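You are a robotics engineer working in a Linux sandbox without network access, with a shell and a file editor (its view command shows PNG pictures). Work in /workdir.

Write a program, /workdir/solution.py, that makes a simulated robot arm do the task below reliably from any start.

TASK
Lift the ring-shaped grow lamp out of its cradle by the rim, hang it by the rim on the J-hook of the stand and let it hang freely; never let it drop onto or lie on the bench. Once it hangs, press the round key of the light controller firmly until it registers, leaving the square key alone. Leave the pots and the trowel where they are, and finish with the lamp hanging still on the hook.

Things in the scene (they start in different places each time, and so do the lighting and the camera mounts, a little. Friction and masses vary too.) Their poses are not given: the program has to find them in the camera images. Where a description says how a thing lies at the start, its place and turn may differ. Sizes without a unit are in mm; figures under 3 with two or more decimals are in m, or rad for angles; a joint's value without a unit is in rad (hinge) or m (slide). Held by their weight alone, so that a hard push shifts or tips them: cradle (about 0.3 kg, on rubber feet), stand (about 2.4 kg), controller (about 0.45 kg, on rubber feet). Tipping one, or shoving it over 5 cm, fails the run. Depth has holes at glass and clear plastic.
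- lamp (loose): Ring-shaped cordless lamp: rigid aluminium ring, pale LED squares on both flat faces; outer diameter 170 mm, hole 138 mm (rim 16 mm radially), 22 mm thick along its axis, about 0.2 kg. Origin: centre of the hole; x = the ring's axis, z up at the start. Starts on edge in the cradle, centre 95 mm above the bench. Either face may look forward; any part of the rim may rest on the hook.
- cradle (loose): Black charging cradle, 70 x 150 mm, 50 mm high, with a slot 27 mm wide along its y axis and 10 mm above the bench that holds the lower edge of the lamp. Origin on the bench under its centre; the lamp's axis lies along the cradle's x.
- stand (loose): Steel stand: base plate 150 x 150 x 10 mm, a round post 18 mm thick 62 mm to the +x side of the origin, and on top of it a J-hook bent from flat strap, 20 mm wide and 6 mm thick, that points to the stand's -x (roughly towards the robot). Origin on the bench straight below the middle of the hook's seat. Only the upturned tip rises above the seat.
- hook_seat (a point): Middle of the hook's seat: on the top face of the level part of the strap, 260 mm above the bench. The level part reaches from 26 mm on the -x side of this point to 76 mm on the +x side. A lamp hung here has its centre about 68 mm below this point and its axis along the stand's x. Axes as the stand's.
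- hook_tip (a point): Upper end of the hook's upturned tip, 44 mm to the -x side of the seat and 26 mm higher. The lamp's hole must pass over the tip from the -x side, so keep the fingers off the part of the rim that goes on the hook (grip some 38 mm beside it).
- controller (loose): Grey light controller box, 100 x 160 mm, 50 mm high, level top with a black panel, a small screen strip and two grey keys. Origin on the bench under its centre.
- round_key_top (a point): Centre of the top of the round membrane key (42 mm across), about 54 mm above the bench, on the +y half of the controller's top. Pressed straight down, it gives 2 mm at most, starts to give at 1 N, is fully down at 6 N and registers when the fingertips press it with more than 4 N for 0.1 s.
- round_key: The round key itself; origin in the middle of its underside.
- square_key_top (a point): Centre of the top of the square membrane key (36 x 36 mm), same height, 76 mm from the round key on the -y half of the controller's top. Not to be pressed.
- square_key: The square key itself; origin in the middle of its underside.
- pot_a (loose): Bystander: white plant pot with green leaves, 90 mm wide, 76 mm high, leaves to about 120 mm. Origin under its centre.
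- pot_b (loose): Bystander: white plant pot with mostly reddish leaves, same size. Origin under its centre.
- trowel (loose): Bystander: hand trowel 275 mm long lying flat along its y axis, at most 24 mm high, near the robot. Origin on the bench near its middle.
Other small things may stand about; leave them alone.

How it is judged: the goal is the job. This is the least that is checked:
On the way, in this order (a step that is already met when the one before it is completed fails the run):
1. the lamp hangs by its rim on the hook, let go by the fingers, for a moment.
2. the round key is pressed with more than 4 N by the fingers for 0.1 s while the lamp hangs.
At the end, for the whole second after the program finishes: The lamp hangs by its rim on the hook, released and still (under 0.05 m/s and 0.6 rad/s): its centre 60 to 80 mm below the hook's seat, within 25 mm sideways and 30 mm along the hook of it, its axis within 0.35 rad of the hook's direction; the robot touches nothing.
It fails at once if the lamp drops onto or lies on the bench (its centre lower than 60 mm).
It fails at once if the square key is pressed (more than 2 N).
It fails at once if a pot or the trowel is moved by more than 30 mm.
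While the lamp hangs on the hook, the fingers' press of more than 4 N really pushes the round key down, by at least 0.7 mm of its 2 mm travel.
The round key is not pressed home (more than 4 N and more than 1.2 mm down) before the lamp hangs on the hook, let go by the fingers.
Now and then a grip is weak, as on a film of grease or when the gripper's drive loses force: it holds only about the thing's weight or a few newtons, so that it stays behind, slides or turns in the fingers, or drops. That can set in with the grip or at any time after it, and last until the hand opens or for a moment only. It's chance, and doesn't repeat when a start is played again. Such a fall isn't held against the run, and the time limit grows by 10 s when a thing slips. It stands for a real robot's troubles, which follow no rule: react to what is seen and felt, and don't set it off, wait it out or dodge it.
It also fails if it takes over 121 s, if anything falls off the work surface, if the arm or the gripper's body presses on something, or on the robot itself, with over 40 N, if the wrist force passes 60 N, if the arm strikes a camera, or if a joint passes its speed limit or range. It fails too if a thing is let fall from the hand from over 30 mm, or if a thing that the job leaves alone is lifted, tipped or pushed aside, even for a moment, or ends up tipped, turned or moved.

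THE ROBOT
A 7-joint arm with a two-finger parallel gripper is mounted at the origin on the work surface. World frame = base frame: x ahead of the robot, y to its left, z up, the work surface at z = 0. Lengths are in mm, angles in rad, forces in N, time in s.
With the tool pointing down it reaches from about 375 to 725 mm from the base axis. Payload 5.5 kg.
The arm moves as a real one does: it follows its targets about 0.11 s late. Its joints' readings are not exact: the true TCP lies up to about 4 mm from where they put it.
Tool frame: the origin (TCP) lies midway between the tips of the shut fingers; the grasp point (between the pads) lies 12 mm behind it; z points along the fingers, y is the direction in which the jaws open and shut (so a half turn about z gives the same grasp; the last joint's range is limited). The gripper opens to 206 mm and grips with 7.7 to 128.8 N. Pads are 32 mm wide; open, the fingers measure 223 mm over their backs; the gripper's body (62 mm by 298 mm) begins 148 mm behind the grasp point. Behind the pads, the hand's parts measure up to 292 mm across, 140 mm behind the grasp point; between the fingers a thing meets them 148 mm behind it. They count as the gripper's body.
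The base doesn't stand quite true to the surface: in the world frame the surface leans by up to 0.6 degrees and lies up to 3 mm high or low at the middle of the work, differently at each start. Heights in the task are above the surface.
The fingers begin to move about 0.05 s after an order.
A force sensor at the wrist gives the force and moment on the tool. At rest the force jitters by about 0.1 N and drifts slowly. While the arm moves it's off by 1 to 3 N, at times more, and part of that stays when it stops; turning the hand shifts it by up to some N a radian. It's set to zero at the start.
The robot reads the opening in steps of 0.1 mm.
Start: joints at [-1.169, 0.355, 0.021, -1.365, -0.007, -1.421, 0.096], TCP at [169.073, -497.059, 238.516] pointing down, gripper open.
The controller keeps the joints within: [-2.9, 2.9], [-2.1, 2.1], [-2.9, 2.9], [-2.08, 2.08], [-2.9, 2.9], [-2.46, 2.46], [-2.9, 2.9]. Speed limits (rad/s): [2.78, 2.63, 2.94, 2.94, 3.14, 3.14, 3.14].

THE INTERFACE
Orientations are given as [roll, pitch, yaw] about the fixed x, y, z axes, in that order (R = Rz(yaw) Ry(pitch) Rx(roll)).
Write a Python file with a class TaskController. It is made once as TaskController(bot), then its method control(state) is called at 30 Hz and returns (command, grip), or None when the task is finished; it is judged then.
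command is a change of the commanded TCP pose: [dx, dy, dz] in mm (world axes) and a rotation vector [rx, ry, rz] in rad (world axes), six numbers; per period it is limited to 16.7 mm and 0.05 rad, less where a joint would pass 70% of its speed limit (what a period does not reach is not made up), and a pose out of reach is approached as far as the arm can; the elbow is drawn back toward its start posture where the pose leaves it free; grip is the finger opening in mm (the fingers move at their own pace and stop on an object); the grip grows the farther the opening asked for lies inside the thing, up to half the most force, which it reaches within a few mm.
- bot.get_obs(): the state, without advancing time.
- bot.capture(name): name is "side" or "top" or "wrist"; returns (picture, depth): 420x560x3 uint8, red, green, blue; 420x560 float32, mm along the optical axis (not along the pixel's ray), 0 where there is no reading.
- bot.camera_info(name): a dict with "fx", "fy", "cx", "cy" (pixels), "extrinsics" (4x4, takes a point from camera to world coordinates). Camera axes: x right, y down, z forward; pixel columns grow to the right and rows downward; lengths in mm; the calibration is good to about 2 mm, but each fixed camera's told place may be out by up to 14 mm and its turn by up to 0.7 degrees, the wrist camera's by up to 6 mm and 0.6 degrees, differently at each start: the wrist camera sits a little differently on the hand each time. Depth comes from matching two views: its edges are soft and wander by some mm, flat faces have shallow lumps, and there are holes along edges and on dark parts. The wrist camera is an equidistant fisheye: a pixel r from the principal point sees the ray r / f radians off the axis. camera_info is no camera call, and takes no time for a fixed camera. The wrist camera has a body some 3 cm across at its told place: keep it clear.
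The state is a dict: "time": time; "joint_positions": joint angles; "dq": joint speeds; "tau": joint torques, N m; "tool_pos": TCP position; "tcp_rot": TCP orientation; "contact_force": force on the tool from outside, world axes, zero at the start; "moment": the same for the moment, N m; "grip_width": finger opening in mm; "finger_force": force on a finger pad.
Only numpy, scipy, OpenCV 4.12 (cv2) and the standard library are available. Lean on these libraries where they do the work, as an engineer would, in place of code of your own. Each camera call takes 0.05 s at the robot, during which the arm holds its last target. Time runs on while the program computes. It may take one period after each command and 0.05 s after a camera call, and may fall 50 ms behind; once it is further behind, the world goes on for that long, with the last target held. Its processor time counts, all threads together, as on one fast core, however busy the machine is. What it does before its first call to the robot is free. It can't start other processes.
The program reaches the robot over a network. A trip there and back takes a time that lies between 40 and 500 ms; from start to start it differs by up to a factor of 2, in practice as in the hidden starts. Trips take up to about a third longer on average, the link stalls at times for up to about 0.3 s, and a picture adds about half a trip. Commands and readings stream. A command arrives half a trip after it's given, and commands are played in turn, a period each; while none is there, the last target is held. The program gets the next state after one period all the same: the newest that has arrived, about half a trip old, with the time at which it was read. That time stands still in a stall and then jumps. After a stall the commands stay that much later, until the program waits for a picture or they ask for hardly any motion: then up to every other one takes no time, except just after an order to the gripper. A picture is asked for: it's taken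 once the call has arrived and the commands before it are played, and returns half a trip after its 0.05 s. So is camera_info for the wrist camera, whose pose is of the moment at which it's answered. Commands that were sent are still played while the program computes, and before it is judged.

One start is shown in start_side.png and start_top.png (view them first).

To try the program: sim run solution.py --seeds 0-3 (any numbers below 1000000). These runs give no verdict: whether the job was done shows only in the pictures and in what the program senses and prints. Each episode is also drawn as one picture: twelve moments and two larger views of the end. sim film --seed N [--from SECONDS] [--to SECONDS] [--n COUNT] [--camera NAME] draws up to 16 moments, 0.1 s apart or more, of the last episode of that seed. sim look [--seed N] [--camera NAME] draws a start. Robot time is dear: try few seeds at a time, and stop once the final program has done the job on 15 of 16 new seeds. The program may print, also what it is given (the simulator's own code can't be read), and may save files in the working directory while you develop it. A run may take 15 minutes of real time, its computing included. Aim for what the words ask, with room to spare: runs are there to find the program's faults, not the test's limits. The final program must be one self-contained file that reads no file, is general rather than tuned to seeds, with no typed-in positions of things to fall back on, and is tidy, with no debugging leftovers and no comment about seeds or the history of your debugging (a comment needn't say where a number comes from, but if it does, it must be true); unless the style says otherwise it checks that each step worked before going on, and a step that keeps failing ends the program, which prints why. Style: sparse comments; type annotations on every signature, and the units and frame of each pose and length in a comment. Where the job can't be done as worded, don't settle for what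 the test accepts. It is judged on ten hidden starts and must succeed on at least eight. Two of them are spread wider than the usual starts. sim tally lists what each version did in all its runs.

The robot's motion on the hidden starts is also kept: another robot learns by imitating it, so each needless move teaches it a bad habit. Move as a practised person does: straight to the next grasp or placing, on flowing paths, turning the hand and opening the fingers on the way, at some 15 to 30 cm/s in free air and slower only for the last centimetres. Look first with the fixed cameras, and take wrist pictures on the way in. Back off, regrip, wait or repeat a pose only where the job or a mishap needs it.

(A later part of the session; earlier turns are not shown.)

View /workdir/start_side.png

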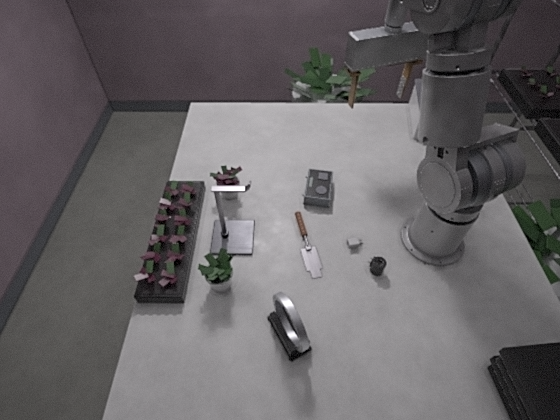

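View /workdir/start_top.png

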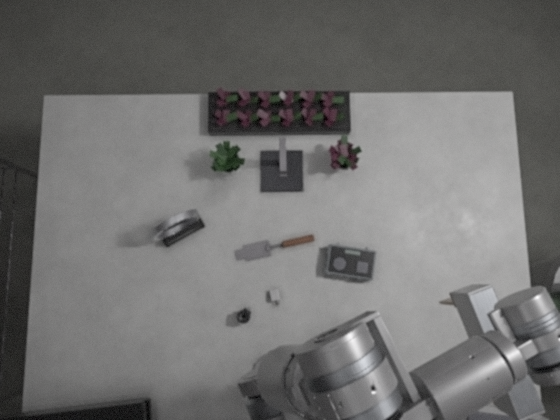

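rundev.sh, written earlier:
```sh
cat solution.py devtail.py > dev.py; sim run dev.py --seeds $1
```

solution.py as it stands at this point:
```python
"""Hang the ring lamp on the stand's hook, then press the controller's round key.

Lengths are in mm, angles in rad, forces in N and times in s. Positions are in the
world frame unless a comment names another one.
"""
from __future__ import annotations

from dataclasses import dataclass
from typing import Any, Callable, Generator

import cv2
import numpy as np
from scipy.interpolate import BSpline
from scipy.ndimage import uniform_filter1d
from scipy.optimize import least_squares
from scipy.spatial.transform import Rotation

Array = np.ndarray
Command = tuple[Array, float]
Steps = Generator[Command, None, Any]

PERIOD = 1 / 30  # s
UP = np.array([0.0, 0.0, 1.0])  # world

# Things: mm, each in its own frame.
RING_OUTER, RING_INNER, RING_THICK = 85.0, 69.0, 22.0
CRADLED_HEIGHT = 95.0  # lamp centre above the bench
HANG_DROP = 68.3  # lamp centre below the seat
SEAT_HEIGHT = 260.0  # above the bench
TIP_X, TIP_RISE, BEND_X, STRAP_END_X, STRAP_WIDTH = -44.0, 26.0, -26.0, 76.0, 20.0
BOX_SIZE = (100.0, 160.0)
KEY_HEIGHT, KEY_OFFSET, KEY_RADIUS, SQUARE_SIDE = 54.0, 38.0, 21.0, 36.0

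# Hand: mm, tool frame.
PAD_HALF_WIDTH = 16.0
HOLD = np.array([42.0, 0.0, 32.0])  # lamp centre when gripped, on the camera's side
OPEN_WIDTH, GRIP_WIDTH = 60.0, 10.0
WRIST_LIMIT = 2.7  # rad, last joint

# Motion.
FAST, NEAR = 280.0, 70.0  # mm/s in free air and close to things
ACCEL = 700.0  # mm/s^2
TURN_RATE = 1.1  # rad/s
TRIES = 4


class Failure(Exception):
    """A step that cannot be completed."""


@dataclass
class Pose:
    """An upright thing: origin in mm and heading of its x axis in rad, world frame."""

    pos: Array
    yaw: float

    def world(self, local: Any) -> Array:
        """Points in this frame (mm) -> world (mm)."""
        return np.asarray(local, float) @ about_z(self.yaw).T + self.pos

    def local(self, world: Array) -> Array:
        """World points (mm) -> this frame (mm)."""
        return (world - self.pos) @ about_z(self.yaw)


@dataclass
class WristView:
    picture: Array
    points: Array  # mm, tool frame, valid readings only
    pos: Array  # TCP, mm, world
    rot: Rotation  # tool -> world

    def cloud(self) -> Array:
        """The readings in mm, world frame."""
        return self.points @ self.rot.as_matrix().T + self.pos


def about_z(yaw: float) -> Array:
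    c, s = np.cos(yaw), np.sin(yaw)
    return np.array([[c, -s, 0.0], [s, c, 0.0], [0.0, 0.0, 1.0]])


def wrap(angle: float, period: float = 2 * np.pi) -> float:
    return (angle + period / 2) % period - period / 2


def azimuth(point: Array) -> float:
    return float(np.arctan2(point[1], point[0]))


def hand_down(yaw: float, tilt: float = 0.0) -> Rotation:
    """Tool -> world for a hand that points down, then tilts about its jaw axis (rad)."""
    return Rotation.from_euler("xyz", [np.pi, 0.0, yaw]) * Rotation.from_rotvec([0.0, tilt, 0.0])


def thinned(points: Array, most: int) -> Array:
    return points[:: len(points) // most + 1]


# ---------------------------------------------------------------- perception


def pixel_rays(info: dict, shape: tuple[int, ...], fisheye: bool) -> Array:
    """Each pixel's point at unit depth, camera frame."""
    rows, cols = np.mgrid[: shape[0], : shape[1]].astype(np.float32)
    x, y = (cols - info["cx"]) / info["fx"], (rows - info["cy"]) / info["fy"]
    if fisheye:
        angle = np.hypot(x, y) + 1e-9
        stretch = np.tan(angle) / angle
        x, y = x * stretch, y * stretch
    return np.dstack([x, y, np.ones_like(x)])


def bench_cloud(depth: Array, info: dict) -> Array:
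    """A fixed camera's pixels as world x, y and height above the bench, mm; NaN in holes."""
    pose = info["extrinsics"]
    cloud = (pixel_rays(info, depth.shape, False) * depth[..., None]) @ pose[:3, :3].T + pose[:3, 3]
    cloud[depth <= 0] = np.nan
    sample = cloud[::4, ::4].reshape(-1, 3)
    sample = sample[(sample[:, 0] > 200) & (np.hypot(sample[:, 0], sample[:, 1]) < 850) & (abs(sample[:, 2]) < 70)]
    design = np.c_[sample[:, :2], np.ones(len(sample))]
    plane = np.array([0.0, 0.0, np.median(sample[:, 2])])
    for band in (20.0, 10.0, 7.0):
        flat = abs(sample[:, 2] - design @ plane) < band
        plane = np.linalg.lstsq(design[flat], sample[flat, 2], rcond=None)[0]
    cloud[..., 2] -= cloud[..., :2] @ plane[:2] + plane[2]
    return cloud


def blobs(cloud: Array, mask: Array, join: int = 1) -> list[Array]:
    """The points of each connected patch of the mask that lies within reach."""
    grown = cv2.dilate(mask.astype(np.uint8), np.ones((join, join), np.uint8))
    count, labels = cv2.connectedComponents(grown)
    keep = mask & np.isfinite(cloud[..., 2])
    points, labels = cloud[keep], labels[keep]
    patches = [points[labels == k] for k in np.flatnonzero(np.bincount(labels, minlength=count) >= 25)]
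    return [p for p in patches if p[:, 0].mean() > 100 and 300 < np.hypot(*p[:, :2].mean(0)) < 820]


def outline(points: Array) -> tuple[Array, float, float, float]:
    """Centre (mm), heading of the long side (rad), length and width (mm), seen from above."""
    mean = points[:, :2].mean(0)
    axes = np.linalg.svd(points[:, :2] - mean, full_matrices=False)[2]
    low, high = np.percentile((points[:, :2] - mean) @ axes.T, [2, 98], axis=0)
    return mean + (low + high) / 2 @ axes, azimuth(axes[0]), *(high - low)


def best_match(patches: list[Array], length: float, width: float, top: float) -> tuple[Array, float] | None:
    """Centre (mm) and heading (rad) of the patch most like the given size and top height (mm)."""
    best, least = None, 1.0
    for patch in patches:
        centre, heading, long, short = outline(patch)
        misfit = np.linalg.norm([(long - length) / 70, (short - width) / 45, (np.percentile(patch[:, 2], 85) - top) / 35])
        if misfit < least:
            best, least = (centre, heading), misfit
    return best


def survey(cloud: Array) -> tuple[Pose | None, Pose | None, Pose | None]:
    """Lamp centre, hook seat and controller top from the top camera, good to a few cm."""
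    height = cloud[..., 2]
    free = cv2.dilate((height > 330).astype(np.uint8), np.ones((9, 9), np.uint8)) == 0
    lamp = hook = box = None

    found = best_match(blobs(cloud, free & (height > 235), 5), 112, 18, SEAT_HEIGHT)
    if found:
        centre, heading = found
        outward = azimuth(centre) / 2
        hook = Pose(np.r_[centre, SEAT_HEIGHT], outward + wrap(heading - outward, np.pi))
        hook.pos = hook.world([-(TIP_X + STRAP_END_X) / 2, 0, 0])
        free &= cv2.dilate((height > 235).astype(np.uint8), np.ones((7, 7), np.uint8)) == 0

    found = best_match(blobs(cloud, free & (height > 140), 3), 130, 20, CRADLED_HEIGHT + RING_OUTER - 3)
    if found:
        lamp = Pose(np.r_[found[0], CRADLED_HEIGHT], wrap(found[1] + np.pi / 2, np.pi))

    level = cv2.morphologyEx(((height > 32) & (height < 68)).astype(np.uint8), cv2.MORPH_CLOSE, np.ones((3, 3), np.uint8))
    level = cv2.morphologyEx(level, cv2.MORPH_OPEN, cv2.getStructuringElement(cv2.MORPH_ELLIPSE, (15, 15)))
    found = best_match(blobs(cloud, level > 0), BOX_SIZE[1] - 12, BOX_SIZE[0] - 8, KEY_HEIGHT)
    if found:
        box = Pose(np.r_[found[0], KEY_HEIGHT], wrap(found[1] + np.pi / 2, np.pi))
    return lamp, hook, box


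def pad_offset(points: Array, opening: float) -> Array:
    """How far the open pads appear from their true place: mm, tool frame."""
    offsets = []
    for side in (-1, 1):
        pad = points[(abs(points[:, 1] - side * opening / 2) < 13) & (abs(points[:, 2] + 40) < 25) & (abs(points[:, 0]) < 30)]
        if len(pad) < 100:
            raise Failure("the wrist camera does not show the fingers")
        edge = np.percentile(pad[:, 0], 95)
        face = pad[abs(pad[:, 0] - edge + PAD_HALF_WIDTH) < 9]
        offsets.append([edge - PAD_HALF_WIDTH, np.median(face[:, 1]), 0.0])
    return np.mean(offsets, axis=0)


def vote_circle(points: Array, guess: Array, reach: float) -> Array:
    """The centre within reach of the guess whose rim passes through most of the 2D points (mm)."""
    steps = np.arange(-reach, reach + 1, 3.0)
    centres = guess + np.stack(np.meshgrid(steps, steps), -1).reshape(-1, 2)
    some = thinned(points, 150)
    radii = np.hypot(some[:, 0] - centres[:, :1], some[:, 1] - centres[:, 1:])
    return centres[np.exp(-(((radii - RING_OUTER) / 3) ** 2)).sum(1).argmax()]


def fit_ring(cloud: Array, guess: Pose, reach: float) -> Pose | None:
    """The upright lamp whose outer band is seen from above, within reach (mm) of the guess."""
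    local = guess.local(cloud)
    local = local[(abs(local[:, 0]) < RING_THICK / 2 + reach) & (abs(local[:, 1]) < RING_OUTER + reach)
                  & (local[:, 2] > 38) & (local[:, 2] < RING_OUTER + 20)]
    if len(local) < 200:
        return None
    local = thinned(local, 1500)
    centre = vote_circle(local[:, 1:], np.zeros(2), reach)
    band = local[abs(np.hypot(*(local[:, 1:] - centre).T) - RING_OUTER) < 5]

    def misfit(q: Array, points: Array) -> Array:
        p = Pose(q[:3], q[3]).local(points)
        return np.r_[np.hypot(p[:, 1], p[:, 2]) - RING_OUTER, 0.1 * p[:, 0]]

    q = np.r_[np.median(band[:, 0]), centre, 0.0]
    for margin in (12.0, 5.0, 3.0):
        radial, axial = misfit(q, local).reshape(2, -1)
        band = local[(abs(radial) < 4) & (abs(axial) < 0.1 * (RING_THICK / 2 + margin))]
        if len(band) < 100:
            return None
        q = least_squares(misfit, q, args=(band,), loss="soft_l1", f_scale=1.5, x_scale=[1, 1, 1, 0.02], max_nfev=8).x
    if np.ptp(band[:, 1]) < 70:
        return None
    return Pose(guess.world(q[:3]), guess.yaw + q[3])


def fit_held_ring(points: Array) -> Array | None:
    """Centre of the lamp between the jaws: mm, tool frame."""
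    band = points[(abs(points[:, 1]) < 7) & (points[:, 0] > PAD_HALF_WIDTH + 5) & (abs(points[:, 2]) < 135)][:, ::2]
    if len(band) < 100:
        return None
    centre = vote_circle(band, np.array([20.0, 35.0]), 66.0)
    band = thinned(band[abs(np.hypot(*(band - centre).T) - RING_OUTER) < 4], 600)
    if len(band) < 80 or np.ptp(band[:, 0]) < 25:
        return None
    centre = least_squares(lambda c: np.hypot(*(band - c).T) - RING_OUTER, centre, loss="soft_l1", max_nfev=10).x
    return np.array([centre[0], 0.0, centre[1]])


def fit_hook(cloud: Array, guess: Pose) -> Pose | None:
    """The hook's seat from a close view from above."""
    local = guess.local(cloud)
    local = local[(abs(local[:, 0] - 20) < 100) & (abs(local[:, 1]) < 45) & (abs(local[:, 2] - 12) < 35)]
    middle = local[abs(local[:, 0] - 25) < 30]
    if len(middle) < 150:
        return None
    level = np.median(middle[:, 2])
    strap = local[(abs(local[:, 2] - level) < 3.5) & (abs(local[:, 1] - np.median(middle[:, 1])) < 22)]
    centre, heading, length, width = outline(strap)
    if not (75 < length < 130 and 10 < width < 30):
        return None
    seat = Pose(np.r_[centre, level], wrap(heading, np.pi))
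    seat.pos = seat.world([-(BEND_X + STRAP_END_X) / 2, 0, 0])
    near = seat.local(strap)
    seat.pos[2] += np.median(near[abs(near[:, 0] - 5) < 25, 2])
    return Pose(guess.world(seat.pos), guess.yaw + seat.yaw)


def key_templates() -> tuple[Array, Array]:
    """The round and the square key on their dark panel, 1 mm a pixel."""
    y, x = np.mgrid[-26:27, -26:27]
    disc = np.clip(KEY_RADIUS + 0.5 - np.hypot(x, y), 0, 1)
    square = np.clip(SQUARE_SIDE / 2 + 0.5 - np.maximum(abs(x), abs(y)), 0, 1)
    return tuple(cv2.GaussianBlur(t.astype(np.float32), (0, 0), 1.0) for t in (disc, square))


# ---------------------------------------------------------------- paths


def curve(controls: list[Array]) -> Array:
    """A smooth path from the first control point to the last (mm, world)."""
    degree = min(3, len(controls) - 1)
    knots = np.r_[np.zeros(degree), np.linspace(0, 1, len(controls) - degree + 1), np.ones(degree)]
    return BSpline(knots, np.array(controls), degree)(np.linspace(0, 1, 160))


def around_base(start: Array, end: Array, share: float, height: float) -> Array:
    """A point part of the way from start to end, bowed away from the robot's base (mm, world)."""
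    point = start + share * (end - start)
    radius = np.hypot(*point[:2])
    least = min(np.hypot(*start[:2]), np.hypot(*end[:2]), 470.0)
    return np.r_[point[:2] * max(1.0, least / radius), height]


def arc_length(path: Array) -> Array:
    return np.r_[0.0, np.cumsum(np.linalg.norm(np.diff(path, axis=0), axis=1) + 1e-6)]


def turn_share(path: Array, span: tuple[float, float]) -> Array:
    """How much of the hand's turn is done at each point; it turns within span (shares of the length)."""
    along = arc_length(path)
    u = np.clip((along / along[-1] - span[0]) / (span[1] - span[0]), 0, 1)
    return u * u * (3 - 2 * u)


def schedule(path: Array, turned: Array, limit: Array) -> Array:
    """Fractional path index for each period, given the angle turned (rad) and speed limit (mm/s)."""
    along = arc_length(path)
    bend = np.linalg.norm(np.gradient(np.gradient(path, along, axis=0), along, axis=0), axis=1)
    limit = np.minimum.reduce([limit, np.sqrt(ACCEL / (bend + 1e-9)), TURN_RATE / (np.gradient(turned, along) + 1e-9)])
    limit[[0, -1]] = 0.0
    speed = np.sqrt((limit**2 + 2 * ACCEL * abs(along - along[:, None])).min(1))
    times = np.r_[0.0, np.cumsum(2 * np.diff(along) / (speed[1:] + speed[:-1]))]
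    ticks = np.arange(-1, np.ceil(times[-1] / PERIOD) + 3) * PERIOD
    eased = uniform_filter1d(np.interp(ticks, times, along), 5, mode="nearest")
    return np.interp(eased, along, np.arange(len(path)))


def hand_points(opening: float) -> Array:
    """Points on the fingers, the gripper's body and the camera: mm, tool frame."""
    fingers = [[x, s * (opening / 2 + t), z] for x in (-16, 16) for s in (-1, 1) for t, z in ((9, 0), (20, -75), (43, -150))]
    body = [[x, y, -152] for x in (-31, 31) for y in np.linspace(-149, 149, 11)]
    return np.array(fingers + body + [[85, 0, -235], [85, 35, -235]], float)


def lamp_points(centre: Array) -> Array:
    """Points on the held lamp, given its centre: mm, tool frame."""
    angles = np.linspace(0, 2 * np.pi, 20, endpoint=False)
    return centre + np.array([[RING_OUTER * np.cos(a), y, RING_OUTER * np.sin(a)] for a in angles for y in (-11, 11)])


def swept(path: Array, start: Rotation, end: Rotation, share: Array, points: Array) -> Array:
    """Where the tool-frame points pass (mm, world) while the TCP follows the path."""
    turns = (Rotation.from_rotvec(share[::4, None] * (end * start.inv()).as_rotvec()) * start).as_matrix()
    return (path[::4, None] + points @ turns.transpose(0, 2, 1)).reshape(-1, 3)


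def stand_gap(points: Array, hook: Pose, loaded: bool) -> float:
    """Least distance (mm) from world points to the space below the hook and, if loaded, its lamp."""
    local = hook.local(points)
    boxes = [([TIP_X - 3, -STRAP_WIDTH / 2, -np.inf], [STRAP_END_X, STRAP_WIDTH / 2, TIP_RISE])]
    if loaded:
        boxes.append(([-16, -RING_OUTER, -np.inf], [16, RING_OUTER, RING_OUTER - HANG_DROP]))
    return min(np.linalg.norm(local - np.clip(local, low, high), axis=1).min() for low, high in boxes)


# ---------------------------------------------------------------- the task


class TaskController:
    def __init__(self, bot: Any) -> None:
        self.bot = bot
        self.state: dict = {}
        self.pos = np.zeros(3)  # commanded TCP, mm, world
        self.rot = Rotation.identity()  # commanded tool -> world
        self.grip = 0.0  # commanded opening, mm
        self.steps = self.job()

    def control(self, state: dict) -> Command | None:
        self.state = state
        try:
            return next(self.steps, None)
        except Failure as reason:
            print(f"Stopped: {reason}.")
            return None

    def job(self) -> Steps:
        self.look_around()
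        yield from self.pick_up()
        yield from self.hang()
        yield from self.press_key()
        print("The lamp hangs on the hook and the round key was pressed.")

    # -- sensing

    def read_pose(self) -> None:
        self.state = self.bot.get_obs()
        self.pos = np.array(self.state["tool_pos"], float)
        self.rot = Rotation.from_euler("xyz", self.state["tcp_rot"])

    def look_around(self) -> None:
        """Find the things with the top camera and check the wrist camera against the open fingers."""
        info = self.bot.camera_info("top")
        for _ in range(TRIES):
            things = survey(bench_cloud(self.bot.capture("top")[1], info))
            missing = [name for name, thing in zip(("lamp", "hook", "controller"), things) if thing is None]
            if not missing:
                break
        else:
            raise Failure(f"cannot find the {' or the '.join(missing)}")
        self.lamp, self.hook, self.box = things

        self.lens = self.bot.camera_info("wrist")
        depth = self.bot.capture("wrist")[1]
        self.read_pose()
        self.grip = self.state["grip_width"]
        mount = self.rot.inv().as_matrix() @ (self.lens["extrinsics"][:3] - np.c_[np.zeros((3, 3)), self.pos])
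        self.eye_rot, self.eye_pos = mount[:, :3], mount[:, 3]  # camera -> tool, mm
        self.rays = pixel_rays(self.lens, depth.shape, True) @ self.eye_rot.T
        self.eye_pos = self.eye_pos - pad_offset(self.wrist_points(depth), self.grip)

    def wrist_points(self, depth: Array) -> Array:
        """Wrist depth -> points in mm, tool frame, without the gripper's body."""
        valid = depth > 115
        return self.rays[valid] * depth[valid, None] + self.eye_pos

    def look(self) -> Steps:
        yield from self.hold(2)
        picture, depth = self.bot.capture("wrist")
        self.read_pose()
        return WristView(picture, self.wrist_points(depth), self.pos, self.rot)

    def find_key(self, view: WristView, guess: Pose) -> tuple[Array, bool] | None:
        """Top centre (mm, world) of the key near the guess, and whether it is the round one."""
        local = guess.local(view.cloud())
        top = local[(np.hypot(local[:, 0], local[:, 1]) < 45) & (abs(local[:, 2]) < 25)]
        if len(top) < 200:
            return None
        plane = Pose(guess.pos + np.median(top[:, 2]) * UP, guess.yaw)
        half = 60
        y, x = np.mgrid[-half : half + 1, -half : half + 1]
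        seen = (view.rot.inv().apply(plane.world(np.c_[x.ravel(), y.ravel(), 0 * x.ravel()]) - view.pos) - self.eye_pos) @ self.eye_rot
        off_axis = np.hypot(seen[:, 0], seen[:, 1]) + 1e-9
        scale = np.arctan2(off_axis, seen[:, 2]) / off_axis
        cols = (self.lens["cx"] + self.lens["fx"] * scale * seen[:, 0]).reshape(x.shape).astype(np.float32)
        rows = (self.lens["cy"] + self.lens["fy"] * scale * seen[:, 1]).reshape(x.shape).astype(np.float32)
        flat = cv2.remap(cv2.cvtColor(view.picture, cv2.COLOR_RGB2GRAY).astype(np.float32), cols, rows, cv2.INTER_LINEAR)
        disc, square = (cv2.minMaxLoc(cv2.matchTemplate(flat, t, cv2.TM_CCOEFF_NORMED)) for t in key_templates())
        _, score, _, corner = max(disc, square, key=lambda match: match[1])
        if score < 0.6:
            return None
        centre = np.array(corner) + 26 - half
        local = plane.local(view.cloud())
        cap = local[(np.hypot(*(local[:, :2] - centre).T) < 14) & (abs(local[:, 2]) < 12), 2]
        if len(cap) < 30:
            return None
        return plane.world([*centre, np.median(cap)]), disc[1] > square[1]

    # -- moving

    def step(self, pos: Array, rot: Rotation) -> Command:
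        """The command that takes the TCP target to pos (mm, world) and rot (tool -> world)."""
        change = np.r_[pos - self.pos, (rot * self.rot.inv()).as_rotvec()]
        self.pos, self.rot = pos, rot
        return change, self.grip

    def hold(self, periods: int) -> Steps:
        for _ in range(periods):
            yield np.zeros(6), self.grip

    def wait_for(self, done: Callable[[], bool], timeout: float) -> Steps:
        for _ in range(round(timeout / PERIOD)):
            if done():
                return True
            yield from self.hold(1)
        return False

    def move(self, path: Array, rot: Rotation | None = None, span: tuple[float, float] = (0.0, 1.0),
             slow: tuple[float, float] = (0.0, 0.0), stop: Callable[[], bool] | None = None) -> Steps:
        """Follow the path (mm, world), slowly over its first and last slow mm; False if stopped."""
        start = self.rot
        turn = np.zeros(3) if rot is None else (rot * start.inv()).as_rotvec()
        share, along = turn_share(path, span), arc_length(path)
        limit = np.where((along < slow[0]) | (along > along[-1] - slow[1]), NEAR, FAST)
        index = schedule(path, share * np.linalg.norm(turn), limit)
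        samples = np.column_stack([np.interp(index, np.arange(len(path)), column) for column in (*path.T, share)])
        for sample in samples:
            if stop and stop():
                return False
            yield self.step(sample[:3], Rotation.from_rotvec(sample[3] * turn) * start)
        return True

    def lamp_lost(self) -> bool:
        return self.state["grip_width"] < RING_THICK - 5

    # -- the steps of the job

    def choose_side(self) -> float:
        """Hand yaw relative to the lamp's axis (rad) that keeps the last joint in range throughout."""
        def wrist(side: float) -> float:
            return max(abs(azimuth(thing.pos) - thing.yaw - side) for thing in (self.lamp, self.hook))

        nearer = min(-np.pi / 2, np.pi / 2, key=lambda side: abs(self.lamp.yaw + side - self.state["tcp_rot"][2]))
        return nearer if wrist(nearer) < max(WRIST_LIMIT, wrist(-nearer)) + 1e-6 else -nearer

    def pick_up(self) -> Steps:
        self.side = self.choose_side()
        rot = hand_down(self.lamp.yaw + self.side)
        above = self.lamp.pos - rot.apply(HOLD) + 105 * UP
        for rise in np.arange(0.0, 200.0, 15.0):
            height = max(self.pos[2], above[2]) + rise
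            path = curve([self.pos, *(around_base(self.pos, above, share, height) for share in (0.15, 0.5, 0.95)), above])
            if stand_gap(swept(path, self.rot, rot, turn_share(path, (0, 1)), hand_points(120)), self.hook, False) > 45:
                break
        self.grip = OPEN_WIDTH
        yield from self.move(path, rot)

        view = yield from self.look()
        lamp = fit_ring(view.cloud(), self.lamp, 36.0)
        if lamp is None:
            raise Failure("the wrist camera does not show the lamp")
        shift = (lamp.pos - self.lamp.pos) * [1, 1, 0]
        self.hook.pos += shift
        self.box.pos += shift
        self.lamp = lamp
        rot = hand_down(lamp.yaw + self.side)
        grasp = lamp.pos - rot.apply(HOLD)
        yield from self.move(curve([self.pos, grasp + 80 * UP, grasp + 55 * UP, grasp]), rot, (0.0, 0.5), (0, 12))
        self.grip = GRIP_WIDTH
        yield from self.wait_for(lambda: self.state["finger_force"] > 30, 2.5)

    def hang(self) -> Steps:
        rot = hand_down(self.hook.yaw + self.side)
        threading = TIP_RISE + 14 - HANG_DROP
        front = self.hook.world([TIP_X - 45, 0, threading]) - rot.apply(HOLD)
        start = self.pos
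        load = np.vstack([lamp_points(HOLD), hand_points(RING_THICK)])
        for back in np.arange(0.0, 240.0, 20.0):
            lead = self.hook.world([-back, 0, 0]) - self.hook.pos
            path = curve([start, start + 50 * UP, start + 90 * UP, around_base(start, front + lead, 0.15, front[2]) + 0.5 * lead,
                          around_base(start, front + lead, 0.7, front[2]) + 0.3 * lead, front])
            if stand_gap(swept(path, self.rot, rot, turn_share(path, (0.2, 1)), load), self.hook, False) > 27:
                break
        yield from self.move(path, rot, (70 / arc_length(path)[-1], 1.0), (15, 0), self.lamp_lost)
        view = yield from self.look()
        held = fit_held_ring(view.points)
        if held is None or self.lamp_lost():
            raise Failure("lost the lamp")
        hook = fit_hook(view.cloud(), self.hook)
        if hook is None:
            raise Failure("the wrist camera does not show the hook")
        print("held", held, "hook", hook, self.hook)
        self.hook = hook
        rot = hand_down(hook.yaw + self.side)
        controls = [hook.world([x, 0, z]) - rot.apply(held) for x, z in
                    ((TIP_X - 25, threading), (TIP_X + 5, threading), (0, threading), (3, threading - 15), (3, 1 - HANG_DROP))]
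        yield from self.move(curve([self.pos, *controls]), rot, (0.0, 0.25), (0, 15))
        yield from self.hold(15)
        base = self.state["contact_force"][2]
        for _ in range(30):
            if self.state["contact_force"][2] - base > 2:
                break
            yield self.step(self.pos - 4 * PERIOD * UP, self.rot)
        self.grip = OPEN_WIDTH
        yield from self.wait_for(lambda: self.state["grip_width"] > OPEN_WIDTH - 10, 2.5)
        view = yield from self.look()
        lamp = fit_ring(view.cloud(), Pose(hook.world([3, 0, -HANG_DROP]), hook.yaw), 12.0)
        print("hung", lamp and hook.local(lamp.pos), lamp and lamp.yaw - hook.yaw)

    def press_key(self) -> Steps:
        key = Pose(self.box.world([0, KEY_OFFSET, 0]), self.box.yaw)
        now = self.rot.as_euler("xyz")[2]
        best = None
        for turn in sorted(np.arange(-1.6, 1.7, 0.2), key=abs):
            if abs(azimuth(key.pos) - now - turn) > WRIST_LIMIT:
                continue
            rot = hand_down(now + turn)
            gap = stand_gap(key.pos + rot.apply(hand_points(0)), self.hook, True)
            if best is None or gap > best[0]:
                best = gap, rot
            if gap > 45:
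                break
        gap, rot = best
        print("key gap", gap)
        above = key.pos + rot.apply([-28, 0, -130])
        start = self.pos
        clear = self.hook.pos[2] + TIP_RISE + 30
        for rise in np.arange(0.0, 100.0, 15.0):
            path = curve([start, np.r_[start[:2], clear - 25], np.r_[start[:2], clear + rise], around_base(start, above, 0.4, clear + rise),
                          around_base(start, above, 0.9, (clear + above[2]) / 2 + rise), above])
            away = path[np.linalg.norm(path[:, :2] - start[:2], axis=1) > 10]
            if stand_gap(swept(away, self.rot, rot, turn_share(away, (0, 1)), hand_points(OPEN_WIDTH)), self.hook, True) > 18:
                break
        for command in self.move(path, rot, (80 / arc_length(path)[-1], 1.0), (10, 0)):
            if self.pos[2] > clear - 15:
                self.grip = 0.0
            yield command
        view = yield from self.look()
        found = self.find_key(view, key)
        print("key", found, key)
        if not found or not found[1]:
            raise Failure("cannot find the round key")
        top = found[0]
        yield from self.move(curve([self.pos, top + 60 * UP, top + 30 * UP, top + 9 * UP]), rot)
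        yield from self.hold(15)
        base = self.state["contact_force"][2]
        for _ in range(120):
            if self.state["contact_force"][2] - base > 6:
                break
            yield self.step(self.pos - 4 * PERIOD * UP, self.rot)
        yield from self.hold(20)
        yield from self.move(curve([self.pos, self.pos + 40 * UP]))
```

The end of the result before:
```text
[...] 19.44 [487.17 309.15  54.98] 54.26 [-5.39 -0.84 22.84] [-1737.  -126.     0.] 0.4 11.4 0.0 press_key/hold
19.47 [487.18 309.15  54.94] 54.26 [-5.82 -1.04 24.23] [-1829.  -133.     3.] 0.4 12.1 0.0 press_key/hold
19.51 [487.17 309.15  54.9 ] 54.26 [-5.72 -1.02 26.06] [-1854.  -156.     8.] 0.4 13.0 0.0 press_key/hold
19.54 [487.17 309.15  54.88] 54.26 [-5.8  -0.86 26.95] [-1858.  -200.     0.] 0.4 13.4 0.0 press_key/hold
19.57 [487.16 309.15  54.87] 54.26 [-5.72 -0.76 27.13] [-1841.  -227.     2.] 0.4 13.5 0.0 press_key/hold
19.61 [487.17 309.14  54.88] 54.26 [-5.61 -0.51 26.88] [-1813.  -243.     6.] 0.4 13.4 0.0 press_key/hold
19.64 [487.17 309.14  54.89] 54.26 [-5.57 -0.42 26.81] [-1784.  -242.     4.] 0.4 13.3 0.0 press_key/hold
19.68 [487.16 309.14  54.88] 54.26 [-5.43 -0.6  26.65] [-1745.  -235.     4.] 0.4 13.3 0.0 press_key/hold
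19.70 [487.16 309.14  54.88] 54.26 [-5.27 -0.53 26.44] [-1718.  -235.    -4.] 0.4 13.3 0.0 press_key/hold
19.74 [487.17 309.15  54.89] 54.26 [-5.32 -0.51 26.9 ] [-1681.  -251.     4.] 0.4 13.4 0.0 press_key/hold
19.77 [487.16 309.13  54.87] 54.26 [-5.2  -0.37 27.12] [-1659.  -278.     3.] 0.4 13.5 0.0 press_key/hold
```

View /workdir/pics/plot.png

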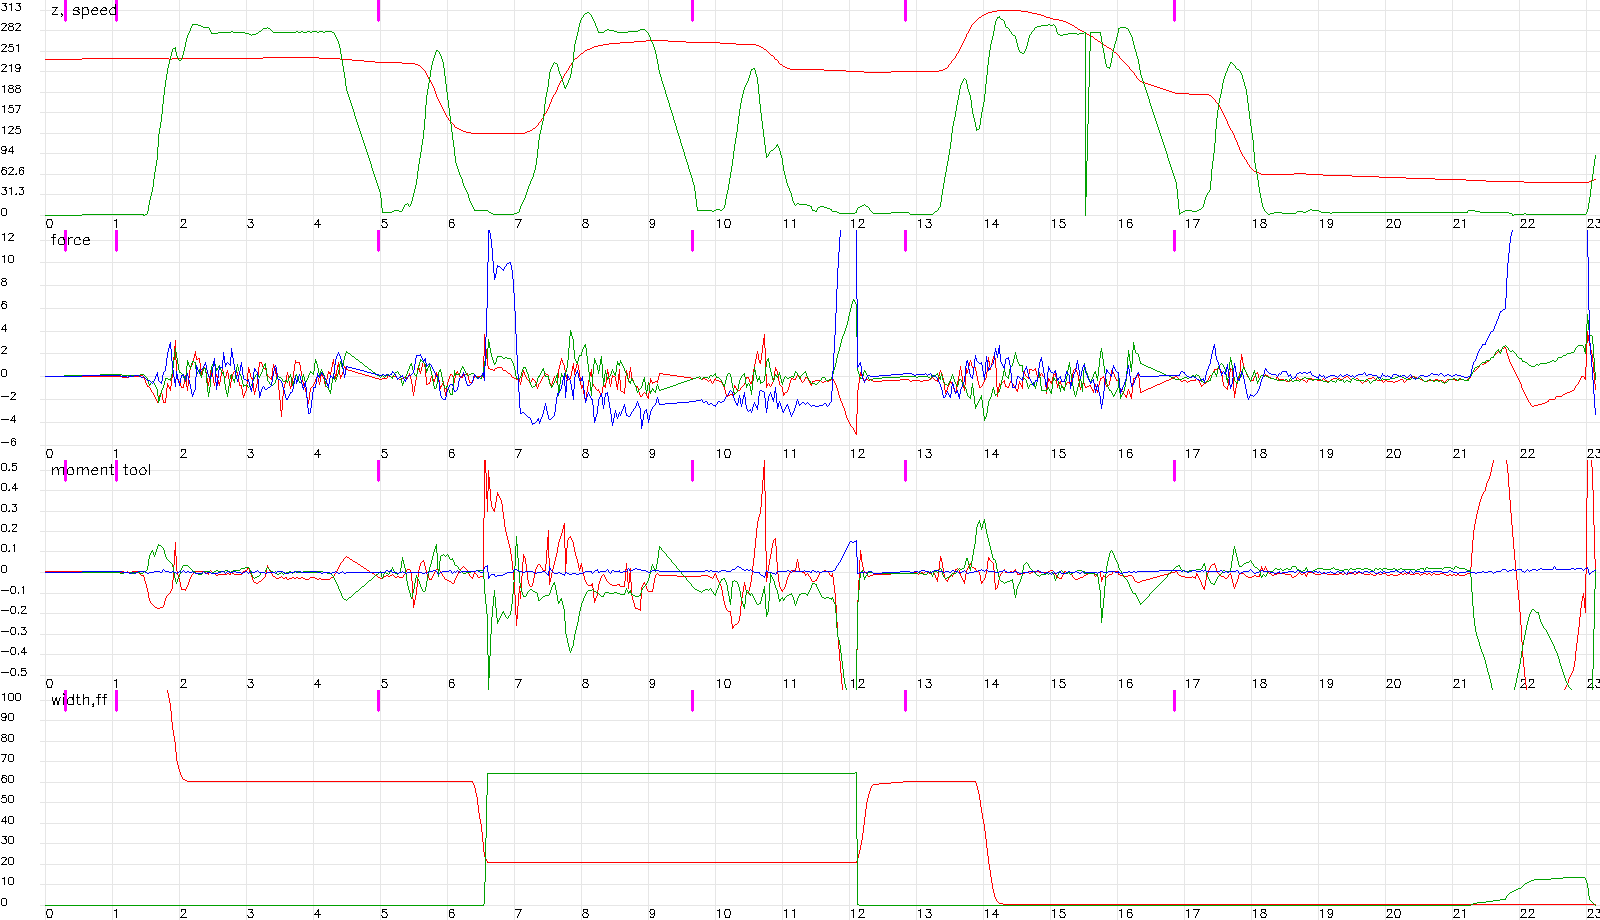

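```bash
cd /workdir; cat > ed.py <<'E'
s=open('solution.py').read()
i=s.index('    def move(self')
s=s[:i]+'''    def move(self, path: Array, rot: Rotation | None = None, span: tuple[float, float] = (0.0, 1.0), speed: float = FAST,
             slow: tuple[float, float] = (0.0, 0.0), stop: Callable[[], bool] | None = None) -> Steps:
        """Follow the path (mm, world), slowly over its first and last slow mm; False if stopped."""
        start = self.rot
        turn = np.zeros(3) if rot is None else (rot * start.inv()).as_rotvec()
        share, along = turn_share(path, span), arc_length(path)
        limit = np.where((along < slow[0]) | (along > along[-1] - slow[1]), NEAR, speed)
        index = schedule(path, share * np.linalg.norm(turn), limit)
        tick, pace, braking = 0.0, 1.0, False
        while pace > 0 and tick <= len(index) - 1:
            at = np.interp(tick, np.arange(len(index)), index)
            *pos, turned = (np.interp(at, np.arange(len(path)), column) for column in (*path.T, share))
            yield self.step(np.array(pos), Rotation.from_rotvec(turned * turn) * start)
            braking = braking or bool(stop and stop())
            pace -= 0.125 * braking
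            tick += pace
        return not braking

    def set_fingers(self, opening: float, periods: int) -> Steps:
        for self.grip in np.linspace(self.grip, opening, periods + 1)[1:]:
            yield from self.hold(1)

    def lamp_lost(self) -> bool:
        return self.state["grip_width"] < RING_THICK - 5

    # -- the steps of the job

    def choose_side(self) -> float:
        """Hand yaw relative to the lamp's axis (rad) that keeps the last joint in range throughout."""
        def wrist(side: float) -> float:
            return max(abs(azimuth(thing.pos) - thing.yaw - side) for thing in (self.lamp, self.hook))

        nearer = min(-np.pi / 2, np.pi / 2, key=lambda side: abs(self.lamp.yaw + side - self.state["tcp_rot"][2]))
        return nearer if wrist(nearer) < max(WRIST_LIMIT, wrist(-nearer)) + 1e-6 else -nearer

    def reach_over_lamp(self) -> Steps:
        rot = hand_down(self.lamp.yaw + self.side)
        above = self.lamp.pos - rot.apply(HOLD) + 105 * UP
        for rise in np.arange(0.0, 200.0, 15.0):
            height = max(self.pos[2], above[2]) + rise
            path = curve([self.pos, *(around_base(self.pos, above, share, height) for share in (0.15, 0.5, 0.95)), above])
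            if stand_gap(swept(path, self.rot, rot, turn_share(path, (0, 1)), hand_points(OPEN_WIDTH)), self.hook, False) > 45:
                break
        self.grip = OPEN_WIDTH
        yield from self.move(path, rot)

    def pick_up(self, first: bool) -> Steps:
        yield from self.reach_over_lamp()
        view = yield from self.look()
        lamp = fit_ring(view.cloud(), self.lamp, 36.0)
        if lamp is None:
            raise Failure("the wrist camera does not show the lamp")
        if first:
            shift = (lamp.pos - self.lamp.pos) * [1, 1, 0]
            self.hook.pos += shift
            self.box.pos += shift
        self.lamp = lamp
        rot = hand_down(lamp.yaw + self.side)
        grasp = lamp.pos - rot.apply(HOLD)
        yield from self.move(curve([self.pos, grasp + 80 * UP, grasp + 55 * UP, grasp]), rot, (0.0, 0.5), slow=(0, 10))
        for _ in range(TRIES):
            yield from self.set_fingers(GRIP_WIDTH, 10)
            if (yield from self.wait_for(lambda: self.state["finger_force"] > 40 and not self.lamp_lost(), 1.2)):
                return
            print("weak", self.state["finger_force"], self.state["grip_width"])
            yield from self.set_fingers(OPEN_WIDTH, 10)
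        raise Failure("the fingers get no firm grip on the lamp")

    def carry(self) -> Steps:
        rot = hand_down(self.hook.yaw + self.side)
        front = self.hook.world([TIP_X - 45, 0, THREADING]) - rot.apply(HOLD)
        start = self.pos
        load = np.vstack([lamp_points(HOLD), hand_points(RING_THICK)])
        for back in np.arange(0.0, 240.0, 20.0):
            lead = self.hook.world([-back, 0, 0]) - self.hook.pos
            path = curve([start, start + 50 * UP, start + 90 * UP, around_base(start, front + lead, 0.15, front[2]) + 0.5 * lead,
                          around_base(start, front + lead, 0.7, front[2]) + 0.3 * lead, front])
            if stand_gap(swept(path, self.rot, rot, turn_share(path, (0.2, 1)), load), self.hook, False) > 27:
                break
        return (yield from self.move(path, rot, (70 / arc_length(path)[-1], 1.0), slow=(10, 0), stop=self.lamp_lost))

    def hang(self) -> Steps:
        view = yield from self.look()
        held = fit_held_ring(view.points)
        if held is None or self.lamp_lost():
            raise Failure("lost the lamp")
        hook = fit_hook(view.cloud(), self.hook)
        if hook is None:
            raise Failure("the wrist camera does not show the hook")
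        print("held", held.round(1), "hook", hook.pos.round(1), (hook.pos - self.hook.pos).round(1), round(hook.yaw - self.hook.yaw, 3))
        self.hook = hook
        if held[0] < 33:
            yield from self.hold(60)
            view = yield from self.look()
            print(fit_held_ring(view.points))
            raise Failure("turned")
        rot = hand_down(hook.yaw + self.side)
        controls = [hook.world([x, 0, z]) - rot.apply(held) for x, z in
                    ((TIP_X - 25, THREADING), (TIP_X + 5, THREADING), (-6, THREADING - 2), (3, THREADING - 22), (3, 1.2 - HANG_DROP))]
        yield from self.move(curve([self.pos, *controls]), rot, (0.0, 0.25), 150.0, (0, 6))
        yield from self.hold(6)
        yield from self.set_fingers(OPEN_WIDTH, 8)
        view = yield from self.look()
        lamp = fit_ring(view.cloud(), Pose(hook.world([3, 0, -HANG_DROP]), hook.yaw), 12.0)
        print("hung", lamp and hook.local(lamp.pos).round(1), lamp and round(lamp.yaw - hook.yaw, 3))

    def press_key(self) -> Steps:
        key = Pose(self.box.world([0, KEY_OFFSET, 0]), self.box.yaw)
        now = self.rot.as_euler("xyz")[2]
        best = None
        for turn in sorted(np.arange(-1.6, 1.7, 0.2), key=abs):
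            if abs(azimuth(key.pos) - now - turn) > WRIST_LIMIT:
                continue
            rot = hand_down(now + turn)
            gap = stand_gap(key.pos + rot.apply(hand_points(0)), self.hook, True)
            if best is None or gap > best[0]:
                best = gap, rot
            if gap > 45:
                break
        gap, rot = best
        above = key.pos + rot.apply([-28, 0, -100])
        start = self.pos
        clear = self.hook.pos[2] + TIP_RISE + 30
        for rise in np.arange(0.0, 100.0, 15.0):
            path = curve([start, np.r_[start[:2], clear - 25], np.r_[start[:2], clear + rise], around_base(start, above, 0.4, clear + rise),
                          around_base(start, above, 0.9, (clear + above[2]) / 2 + rise), above])
            away = path[np.linalg.norm(path[:, :2] - start[:2], axis=1) > 10]
            if stand_gap(swept(away, self.rot, rot, turn_share(away, (0, 1)), hand_points(OPEN_WIDTH)), self.hook, True) > 18:
                break
        for command in self.move(path, rot, (80 / arc_length(path)[-1], 1.0), slow=(10, 0)):
            if self.pos[2] > clear - 15:
                self.grip = 0.0
            yield command
        view = yield from self.look()
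        found = self.find_key(view, key)
        if not found or not found[1]:
            raise Failure("cannot find the round key")
        top = found[0]
        print("key", top.round(1), (top - key.pos).round(1), "gap", round(gap), rise)
        yield from self.move(curve([self.pos, top + 60 * UP, top + 30 * UP, top + 5 * UP]), rot, slow=(0, 6))
        while self.state["finger_force"] < 0.3:
            if self.pos[2] < top[2] - 15:
                raise Failure("no key")
            z = min(self.pos[2], max(self.pos[2] - 7 * PERIOD, self.state["tool_pos"][2] - 2.6))
            yield self.step(np.r_[self.pos[:2], z], self.rot)
        print("touch", round(self.state["tool_pos"][2] - top[2], 2), self.state["finger_force"])
        yield from self.hold(24)
        print("force", self.state["contact_force"].round(1))
        yield from self.move(curve([self.pos, self.pos + 40 * UP]))
'''
s=s.replace('''        yield from self.pick_up()
        yield from self.hang()
''','''        self.side = self.choose_side()
        for attempt in range(TRIES):
            yield from self.pick_up(attempt == 0)
            if (yield from self.carry()):
                break
            print("lost", self.state["time"])
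        yield from self.hang()
''')
s=s.replace("FAST, NEAR = 280.0, 70.0","FAST, NEAR = 280.0, 50.0").replace("ACCEL = 700.0","ACCEL = 600.0")
s=s.replace("TRIES = 4","THREADING = TIP_RISE + 14 - HANG_DROP  # lamp centre over the seat while it passes the tip, mm\nTRIES = 4")
open('solution.py','w').write(s)
E
python3 ed.py; sh rundev.sh 2-9
```

```text
seed 2: ran (19.15 s)
  peaks (forces smoothed over 0.04 s; joint_speed as a share of its limit): {'wrist_N': 17.59, 'joint_speed': 0.32}
  printed:
    held [37.4  0.  30.1] hook [631.  107.7 255.4] [-2.9  7.2 -4.6] 0.038
    hung [  1.9   4.9 -68.1] -0.011
    key [ 570.8 -239.1   48.4] [-7.7  6.3 -5.6] gap 228 15.0
    touch 2.21 0.7538089125920067
    force [-3.5 -5.  16.6]
    The lamp hangs on the hook and the round key was pressed.
    log /workdir/data/r20835_4494.pkl
seed 3: ran (20.27 s)
  peaks (forces smoothed over 0.04 s; joint_speed as a share of its limit): {'wrist_N': 24.1, 'joint_speed': 0.25}
  printed:
    held [39.3  0.  31.1] hook [ 576.  -312.4  257.6] [-1.2  7.4 -2.4] 0.01
    hung [  2.4  -0.  -68.3] 0.003
    key [508.9 258.9  54.1] [-8.  -0.7  0.1] gap 416 0.0
    touch -2.97 0.5423795520255226
    force [ 3.2  3.7 19.5]
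    The lamp hangs on the hook and the round key was pressed.
    log /workdir/data/r20834_4498.pkl
seed 4: ran (19.88 s)
  peaks (forces smoothed over 0.04 s; joint_speed as a share of its limit): {'wrist_N': 26.19, 'joint_speed': 0.33}
  printed:
    held [39.4  0.  30.6] hook [ 668.7 -120.9  255.5] [-7.4  6.  -4.5] 0.067
    hung [  1.9   0.5 -68. ] -0.006
    key [ 529.  -351.7   51.9] [-2.   3.7 -2.1] gap 148 15.0
    touch 4.91 0.468506533652544
    force [-2.2 -3.2  5.3]
    The lamp hangs on the hook and the round key was pressed.
    log /workdir/data/r20834_4496.pkl
seed 5: ran (20.59 s)
  peaks (forces smoothed over 0.04 s; joint_speed as a share of its limit): {'wrist_N': 18.46, 'joint_speed': 0.3}
  printed:
    held [43.  0. 30.] hook [538.4 416.4 255.9] [-10.3  -7.4  -4.1] 0.078
    hung [  5.7   9.4 -65.8] -0.018
    key [510.6 -55.3  47.4] [-11.2   6.7  -6.6] gap 319 0.0
    touch 4.46 0.4431359237059951
    force [ 3.1 -2.5  3.8]
    The lamp hangs on the hook and the round key was pressed.
    log /workdir/data/r20835_4495.pkl
seed 6: ran (19.22 s)
  peaks (forces smoothed over 0.04 s; joint_speed as a share of its limit): {'wrist_N': 13.0, 'joint_speed': 0.7}
  printed:
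    held [41.5  0.  31.8] hook [615.8 269.9 262.3] [ 3.4 -4.1  2.3] 0.025
    hung [  4.2   5.  -65.8] -0.02
    key [500.2  82.7  58.3] [-4.8 -5.5  4.3] gap 80 45.0
    touch -2.16 0.4001376339874696
    force [-3.5 -0.4  5.6]
    The lamp hangs on the hook and the round key was pressed.
    log /workdir/data/r20855_5468.pkl
seed 7: ran (18.51 s)
  peaks (forces smoothed over 0.04 s; joint_speed as a share of its limit): {'wrist_N': 16.62, 'joint_speed': 0.5}
  printed:
    held [42.1  0.  31.4] hook [669.9  31.3 259.1] [ -3.1 -15.4  -0.9] 0.117
    hung [  1.5   5.7 -68.2] 0.005
    key [619.8 314.4  56.5] [-2.   4.6  2.5] gap 112 0.0
    touch 0.79 0.3994086167125488
    force [ 1.8 -1.   9. ]
    The lamp hangs on the hook and the round key was pressed.
    log /workdir/data/r20855_5471.pkl
seed 8: ran (21.8 s)
  peaks (forces smoothed over 0.04 s; joint_speed as a share of its limit): {'wrist_N': 29.69, 'joint_speed': 0.24}
  printed:
    held [40.7  0.  29.7] hook [ 473.2 -262.5  256.8] [ 0.3  7.2 -3.2] -0.056
    hung [  2.9   1.7 -65.9] 0.076
    key [512.7 130.2  52.8] [-10.3   1.8  -1.2] gap 224 0.0
    touch 0.01 0.6390493666367547
    force [ 0.6  1.2 25.3]
    The lamp hangs on the hook and the round key was pressed.
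    log /workdir/data/r20862_5474.pkl
seed 9: ran (19.03 s)
  peaks (forces smoothed over 0.04 s; joint_speed as a share of its limit): {'wrist_N': 22.26, 'joint_speed': 0.31}
  printed:
    held [40.9  0.  33.8] hook [652.3 105.4 257.7] [-10.   -0.9  -2.3] 0.116
    hung [  1.3   1.6 -68.6] -0.008
    key [476.8 269.2  53.5] [-15.7  13.3  -0.5] gap 82 0.0
    touch -1.68 0.5953252040490042
    force [-2.   1.  20.6]
    The lamp hangs on the hook and the round key was pressed.
    log /workdir/data/r20864_5477.pkl
seed 2 drawn, picture: /workdir/pics/film_16_2.png
seed 3 drawn, picture: /workdir/pics/film_16_3.png
seed 4 drawn, picture: /workdir/pics/film_16_4.png
seed 5 drawn, picture: /workdir/pics/film_16_5.png
seed 6 drawn, picture: /workdir/pics/film_16_6.png
seed 7 drawn, picture: /workdir/pics/film_16_7.png
seed 8 drawn, picture: /workdir/pics/film_16_8.png
seed 9 drawn, picture: /workdir/pics/film_16_9.png
8 run
```

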